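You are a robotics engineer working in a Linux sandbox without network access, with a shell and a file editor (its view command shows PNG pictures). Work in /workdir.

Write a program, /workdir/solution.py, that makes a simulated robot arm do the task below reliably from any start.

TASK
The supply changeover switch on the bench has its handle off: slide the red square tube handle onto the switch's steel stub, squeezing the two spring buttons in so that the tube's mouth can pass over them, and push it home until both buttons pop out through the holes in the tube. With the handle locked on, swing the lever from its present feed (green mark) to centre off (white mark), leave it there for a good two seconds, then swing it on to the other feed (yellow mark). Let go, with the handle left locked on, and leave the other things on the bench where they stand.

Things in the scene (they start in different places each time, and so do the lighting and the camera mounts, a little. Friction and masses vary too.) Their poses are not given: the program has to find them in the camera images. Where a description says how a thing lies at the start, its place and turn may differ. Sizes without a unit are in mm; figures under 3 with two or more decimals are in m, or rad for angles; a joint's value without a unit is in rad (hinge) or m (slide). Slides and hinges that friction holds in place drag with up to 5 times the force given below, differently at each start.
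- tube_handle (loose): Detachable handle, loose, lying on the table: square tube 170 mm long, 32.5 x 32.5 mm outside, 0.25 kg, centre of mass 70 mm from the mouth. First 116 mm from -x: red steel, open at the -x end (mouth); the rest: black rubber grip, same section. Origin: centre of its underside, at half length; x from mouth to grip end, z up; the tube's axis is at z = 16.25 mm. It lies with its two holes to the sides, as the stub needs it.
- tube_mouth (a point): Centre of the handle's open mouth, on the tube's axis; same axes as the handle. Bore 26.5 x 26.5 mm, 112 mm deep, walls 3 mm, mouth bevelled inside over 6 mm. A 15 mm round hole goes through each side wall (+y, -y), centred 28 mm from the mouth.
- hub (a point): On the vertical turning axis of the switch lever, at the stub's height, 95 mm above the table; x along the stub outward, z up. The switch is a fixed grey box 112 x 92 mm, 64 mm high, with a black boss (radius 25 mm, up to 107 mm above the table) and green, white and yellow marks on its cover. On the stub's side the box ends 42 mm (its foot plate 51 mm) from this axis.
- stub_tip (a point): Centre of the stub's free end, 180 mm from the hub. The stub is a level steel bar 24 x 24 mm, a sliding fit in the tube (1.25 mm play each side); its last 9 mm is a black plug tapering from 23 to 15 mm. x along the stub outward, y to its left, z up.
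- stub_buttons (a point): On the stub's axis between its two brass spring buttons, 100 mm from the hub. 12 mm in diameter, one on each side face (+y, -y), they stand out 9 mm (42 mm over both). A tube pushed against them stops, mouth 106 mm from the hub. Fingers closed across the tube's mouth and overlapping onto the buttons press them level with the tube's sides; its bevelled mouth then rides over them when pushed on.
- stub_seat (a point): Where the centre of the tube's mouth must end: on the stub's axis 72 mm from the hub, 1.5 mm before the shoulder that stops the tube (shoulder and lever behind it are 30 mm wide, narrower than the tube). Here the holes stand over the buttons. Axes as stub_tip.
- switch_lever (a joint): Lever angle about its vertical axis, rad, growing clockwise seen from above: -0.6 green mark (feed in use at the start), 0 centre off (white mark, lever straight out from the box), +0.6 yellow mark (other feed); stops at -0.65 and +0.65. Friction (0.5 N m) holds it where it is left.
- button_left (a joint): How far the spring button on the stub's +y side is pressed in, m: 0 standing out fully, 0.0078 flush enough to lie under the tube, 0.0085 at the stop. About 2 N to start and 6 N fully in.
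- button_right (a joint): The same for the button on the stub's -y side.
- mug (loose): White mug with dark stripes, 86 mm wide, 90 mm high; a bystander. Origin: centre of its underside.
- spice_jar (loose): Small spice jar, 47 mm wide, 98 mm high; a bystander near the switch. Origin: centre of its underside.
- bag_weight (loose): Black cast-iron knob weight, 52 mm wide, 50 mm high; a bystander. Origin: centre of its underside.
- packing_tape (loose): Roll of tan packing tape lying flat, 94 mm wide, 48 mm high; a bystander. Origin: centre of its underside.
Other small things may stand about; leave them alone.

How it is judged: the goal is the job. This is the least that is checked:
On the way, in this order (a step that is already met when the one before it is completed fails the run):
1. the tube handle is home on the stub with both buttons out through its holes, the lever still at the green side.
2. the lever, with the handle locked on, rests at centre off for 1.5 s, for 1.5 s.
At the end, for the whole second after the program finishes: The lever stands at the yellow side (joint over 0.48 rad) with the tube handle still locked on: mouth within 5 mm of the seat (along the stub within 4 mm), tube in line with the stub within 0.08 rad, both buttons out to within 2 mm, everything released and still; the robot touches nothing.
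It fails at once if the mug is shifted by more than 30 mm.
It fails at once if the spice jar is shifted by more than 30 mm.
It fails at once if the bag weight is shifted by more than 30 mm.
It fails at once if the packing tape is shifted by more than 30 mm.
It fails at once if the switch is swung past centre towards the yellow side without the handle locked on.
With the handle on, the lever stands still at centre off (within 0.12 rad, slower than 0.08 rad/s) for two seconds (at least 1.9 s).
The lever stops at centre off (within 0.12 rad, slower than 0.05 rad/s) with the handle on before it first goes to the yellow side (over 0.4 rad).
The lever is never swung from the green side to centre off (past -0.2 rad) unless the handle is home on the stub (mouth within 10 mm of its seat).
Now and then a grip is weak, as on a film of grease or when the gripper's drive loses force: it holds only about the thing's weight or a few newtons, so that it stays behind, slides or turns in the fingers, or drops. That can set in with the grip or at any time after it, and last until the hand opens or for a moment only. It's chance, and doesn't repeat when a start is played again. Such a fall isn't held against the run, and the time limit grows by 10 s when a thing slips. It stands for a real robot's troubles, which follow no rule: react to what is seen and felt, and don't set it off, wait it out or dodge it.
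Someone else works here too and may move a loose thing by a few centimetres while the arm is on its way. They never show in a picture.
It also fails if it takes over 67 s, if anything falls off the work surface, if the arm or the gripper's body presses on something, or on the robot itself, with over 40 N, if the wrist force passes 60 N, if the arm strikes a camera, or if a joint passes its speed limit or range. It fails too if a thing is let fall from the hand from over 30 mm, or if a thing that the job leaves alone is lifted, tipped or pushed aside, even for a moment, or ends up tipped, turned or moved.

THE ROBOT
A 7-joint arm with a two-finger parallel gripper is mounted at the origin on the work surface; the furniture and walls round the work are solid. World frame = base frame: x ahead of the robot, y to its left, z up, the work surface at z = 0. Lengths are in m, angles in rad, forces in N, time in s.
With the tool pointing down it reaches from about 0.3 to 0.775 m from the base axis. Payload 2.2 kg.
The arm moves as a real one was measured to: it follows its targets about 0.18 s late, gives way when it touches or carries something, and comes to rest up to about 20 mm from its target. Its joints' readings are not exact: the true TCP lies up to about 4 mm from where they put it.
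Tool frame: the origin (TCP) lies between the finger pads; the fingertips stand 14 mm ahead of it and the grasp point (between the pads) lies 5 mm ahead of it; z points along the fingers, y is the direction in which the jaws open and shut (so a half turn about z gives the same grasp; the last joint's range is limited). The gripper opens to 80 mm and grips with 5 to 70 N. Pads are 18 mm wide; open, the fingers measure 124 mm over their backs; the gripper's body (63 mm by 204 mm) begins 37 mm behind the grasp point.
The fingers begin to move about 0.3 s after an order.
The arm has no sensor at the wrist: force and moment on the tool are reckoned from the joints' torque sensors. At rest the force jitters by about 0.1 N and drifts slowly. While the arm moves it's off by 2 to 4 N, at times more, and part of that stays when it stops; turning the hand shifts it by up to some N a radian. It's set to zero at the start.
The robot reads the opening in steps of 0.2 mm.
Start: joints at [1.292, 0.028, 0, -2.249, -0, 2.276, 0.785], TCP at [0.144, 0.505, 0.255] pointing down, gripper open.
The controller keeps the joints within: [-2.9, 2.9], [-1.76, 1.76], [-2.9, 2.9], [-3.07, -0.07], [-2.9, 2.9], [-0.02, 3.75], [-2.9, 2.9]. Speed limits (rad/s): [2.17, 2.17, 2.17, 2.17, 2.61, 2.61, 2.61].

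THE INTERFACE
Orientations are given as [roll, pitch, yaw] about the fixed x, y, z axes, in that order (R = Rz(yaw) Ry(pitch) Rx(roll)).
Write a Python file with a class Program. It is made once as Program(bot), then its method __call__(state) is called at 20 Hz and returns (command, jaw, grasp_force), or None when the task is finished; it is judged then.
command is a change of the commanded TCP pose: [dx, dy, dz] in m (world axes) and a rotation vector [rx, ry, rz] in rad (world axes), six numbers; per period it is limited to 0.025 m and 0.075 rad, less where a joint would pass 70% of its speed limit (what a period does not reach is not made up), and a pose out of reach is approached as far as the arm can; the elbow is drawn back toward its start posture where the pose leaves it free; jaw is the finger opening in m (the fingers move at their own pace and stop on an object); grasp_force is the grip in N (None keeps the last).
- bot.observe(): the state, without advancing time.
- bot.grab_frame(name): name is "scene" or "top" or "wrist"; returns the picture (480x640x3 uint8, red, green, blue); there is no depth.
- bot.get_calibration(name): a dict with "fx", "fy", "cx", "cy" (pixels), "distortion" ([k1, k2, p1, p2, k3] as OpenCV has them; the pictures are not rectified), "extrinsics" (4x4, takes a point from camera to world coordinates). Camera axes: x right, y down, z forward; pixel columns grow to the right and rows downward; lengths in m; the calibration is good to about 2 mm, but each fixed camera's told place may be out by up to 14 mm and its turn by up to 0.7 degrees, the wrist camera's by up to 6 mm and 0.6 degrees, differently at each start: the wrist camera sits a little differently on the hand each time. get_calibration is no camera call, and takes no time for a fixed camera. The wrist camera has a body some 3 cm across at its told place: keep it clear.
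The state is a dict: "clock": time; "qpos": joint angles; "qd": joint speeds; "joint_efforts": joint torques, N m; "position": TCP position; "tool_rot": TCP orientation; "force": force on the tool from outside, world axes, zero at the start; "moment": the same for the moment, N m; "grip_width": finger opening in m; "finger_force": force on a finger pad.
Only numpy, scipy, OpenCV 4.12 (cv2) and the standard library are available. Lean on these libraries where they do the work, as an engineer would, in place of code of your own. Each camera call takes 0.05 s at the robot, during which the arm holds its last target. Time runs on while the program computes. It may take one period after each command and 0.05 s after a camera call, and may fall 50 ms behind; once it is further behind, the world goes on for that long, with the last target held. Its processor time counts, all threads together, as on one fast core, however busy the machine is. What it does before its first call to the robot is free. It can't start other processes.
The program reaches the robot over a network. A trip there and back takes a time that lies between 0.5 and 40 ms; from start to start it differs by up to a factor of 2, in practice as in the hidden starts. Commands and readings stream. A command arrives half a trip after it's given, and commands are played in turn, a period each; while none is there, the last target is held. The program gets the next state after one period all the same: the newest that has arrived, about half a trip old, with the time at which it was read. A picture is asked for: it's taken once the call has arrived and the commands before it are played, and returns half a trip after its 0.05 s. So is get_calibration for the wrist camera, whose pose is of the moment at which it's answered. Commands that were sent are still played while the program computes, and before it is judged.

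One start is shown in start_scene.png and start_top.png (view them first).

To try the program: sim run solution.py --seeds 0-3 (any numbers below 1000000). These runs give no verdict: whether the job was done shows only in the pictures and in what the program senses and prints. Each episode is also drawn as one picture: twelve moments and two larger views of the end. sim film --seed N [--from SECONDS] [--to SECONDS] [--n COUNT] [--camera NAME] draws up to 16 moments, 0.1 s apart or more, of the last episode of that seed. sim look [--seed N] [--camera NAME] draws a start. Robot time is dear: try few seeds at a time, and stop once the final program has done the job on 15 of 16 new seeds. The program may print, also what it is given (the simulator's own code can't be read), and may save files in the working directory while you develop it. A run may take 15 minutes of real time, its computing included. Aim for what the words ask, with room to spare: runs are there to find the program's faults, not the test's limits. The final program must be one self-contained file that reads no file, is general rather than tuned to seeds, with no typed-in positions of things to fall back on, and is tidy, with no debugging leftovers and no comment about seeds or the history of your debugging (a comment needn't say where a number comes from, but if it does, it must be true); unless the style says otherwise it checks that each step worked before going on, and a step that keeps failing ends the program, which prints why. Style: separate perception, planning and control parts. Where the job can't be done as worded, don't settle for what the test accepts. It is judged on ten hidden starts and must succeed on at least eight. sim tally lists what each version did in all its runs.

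View /workdir/start_scene.png

View /workdir/start_top.png

```bash
cd /workdir; ls -la; sim --help; sim run --help; sim look --help; sim film --help; nproc; python3 -V
```

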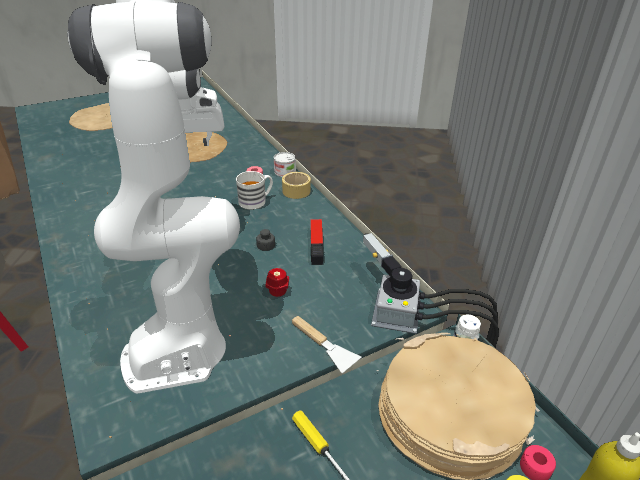

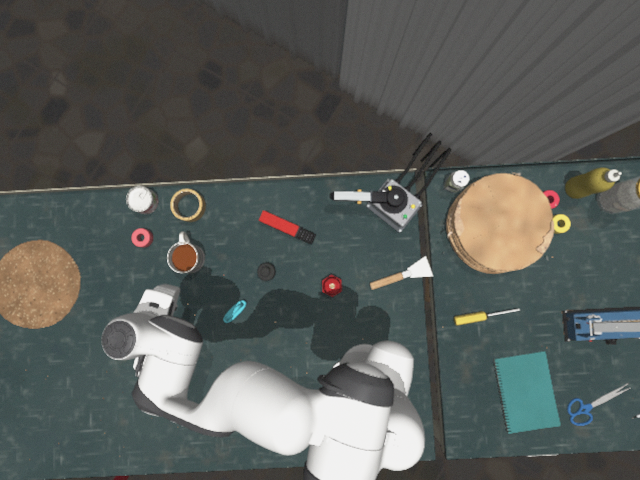

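```text
total 832
drwxr-xr-x  3 agent agent   4096 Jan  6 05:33 .
drwxr-xr-x 23 root  root    4096 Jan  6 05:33 ..
drwxr-xr-x  2 agent agent   4096 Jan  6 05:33 pics
-rw-r--r--  1 agent agent 382033 Jan  1  1970 start_scene.png
-rw-r--r--  1 agent agent 454212 Jan  1  1970 start_top.png
usage: sim [-h] {run,look,film,tally} ...

positional arguments:
  {run,look,film,tally}

options:
  -h, --help            show this help message and exit
usage: sim run [-h] [--seeds SEEDS] [--film] program

positional arguments:
  program

options:
  -h, --help     show this help message and exit
  --seeds SEEDS
  --film
usage: sim look [-h] [--seed SEED] [--camera CAMERA]

options:
  -h, --help       show this help message and exit
  --seed SEED
  --camera CAMERA
usage: sim film [-h] [--seed SEED] [--from START] [--to STOP] [--n N]
                [--camera CAMERA]

options:
  -h, --help       show this help message and exit
  --seed SEED
  --from START
  --to STOP
  --n N
  --camera CAMERA
4
Python 3.13.15
```

```bash
cd /workdir; for s in 0 1 2 3 4 5; do sim look --seed $s --camera top; done; sim look --seed 0 --camera wrist; sim look --seed 1; ls pics; sim tally
```

```text
picture: /workdir/pics/look_1.png
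picture: /workdir/pics/look_2.png
picture: /workdir/pics/look_3.png
picture: /workdir/pics/look_4.png
picture: /workdir/pics/look_5.png
picture: /workdir/pics/look_6.png
picture: /workdir/pics/look_7.png
picture: /workdir/pics/look_8.png
look_1.png
look_2.png
look_3.png
look_4.png
look_5.png
look_6.png
look_7.png
look_8.png
no runs yet
```

```bash
cd /workdir; python3 -c "
import cv2,numpy as np
im=[cv2.imread(f'pics/look_{i}.png') for i in range(1,9)]
print([i.shape for i in im])
cv2.imwrite('m.png',np.vstack([np.hstack(im[0:2]),np.hstack(im[2:4]),np.hstack(im[4:6])]))
cv2.imwrite('m2.png',np.hstack(im[6:8]))
"
```

View /workdir/m.png

View /workdir/m2.png

```text
[(480, 640, 3), (480, 640, 3), (480, 640, 3), (480, 640, 3), (480, 640, 3), (480, 640, 3), (480, 640, 3), (480, 640, 3)]
```

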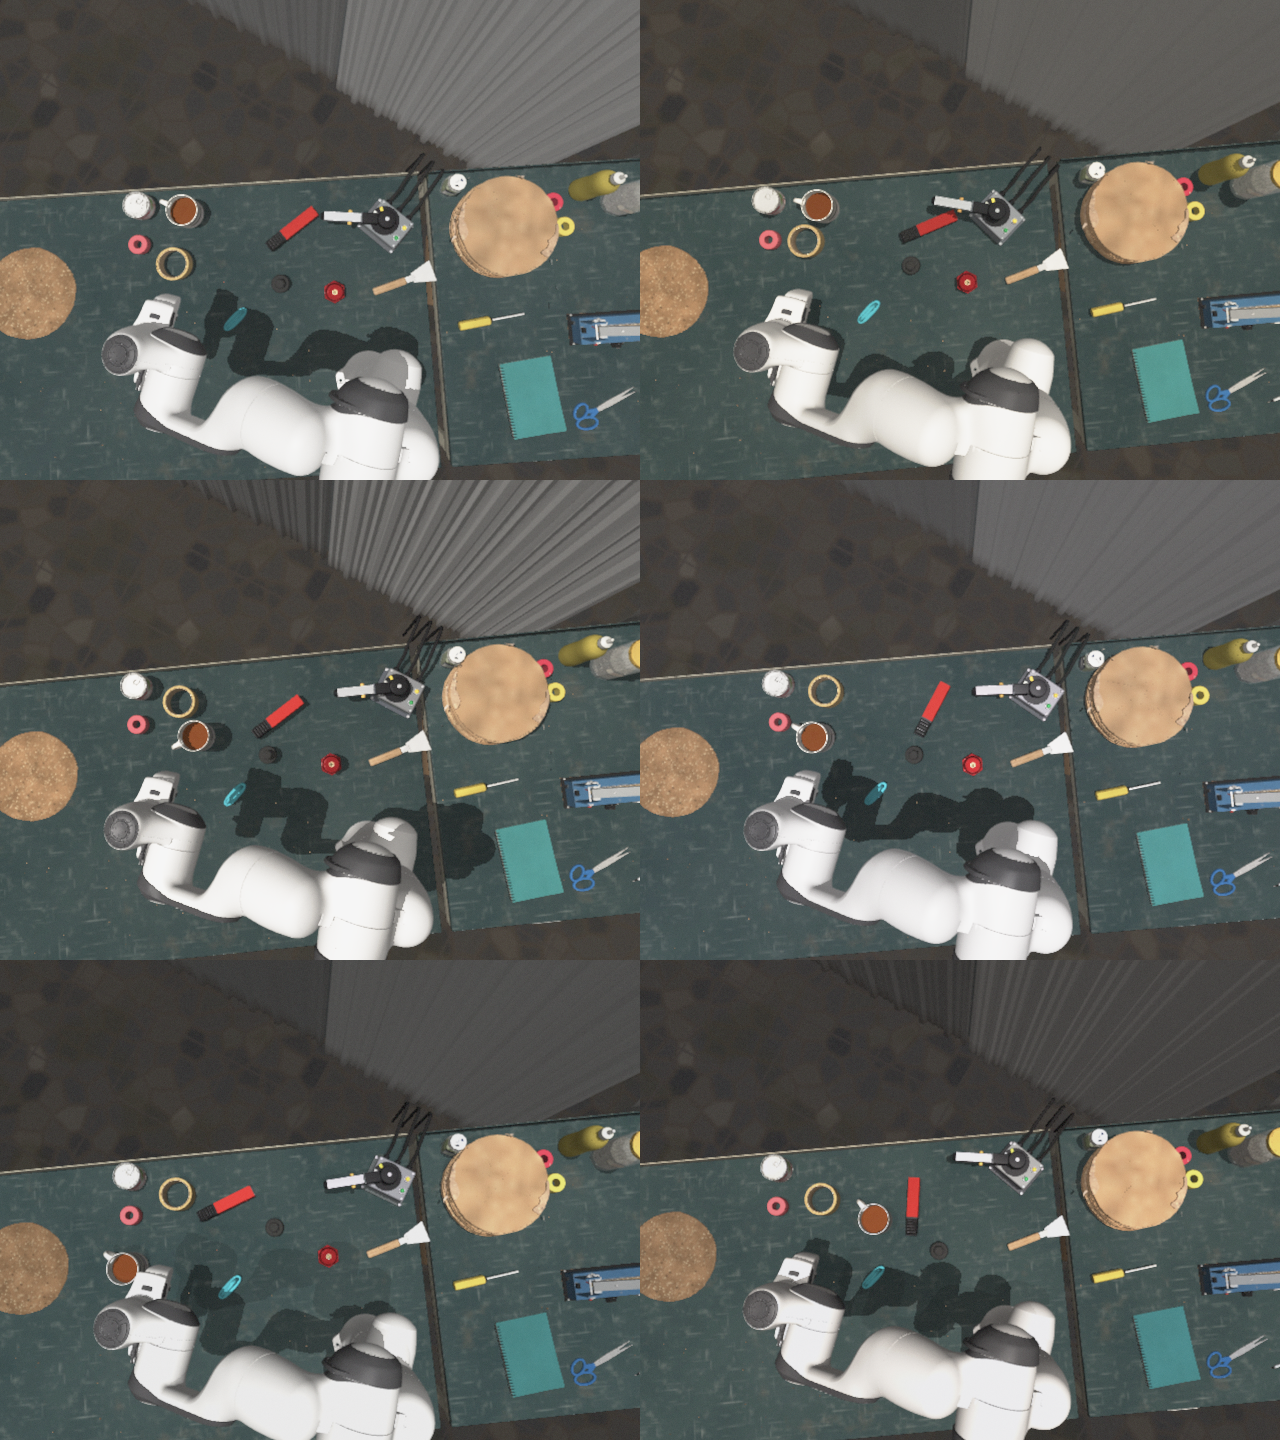

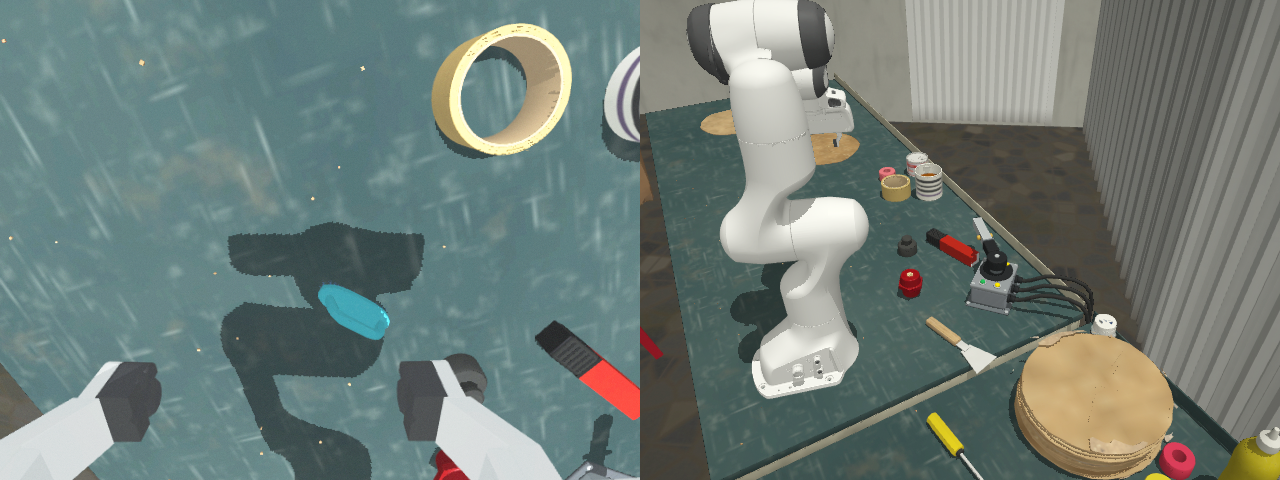

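```bash
cd /workdir; mkdir -p d; cat > p0.py <<'E'
import numpy as np, cv2, pickle, time, os
class Program:
    def __init__(s,bot):
        s.bot=bot
        D={}
        for n in ('top','scene','wrist'):
            D[n]=(bot.grab_frame(n),bot.get_calibration(n))
        D['st']=bot.observe()
        k=len([f for f in os.listdir('/workdir/d') if f.startswith('s0_')])
        pickle.dump(D,open(f'/workdir/d/s0_{k}.pkl','wb'))
        np.set_printoptions(precision=4,suppress=True)
        if k==0:
            for n in ('top','scene','wrist'): print(n,D[n][1])
            print(D['st'])
    def __call__(s,st): return None
E
time sim run p0.py --seeds 0; ls d
```

```text
seed 0: ran (1.61 s)
  peaks (forces smoothed over 0.04 s; joint_speed as a share of its limit): {'wrist_N': 0.03, 'joint_speed': 0.0}
  printed:
    top {'fx': 478.49690311876884, 'fy': 478.49690311876884, 'cx': 310.8735664993465, 'cy': 233.11086284475383, 'distortion': array([0.0008, 0.    , 0.    , 0.    , 0.    ]), 'extrinsics': array([[-0.003 , -0.997 ,  0.0778,  0.3046],
           [-1.    ,  0.0029, -0.0012,  0.1685],
           [ 0.001 , -0.0779, -0.997 ,  1.3977],
           [ 0.    ,  0.    ,  0.    ,  1.    ]])}
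    scene {'fx': 512.134799631482, 'fy': 512.134799631482, 'cx': 322.4896245485076, 'cy': 235.5479983530732, 'distortion': array([-0.0005,  0.    ,  0.    ,  0.    ,  0.    ]), 'extrinsics': array([[ 0.8987, -0.2819,  0.336 , -0.0681],
           [-0.4375, -0.5207,  0.7331, -0.8347],
           [-0.0317, -0.8059, -0.5913,  0.8752],
           [ 0.    ,  0.    ,  0.    ,  1.    ]])}
    wrist {'fx': 347.10088342084117, 'fy': 347.10088342084117, 'cx': 317.61618924067614, 'cy': 241.59807214105982, 'distortion': array([-0.0401,  0.    ,  0.    ,  0.    ,  0.    ]), 'extrinsics': array([[ 0.9614, -0.2548, -0.1037,  0.182 ],
           [-0.2751, -0.8911, -0.3609,  0.5786],
           [-0.0005,  0.3755, -0.9268,  0.3303],
           [ 0.    ,  0.    ,  0.    ,  1.    ]])}
    {'clock': 0.2917, 'qpos': array([ 1.2919,  0.0324,  0.0001, -2.2493,  0.    ,  2.2766,  0.7854]), 'qd': array([ 0.0001, -0.0002, -0.001 ,  0.0036, -0.0013, -0.0008,  0.0004]), 'joint_efforts': array([ -0.0031, -29.9958,   0.0276,  21.506 ,   0.4772,   2.4733,
             0.0288]), 'position': array([0.1443, 0.5042, 0.2521]), 'tool_rot': array([-3.1416,  0.0051,  1.292 ]), 'force': array([ 0.0203, -0.1402, -0.0344]), 'moment': array([0.0005, 0.0066, 0.0026]), 'finger_force': 0.0, 'grip_width': 0.08058499999999999}
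1 run
s0_0.pkl

real	0m3.256s
user	0m0.024s
sys	0m0.007s
```

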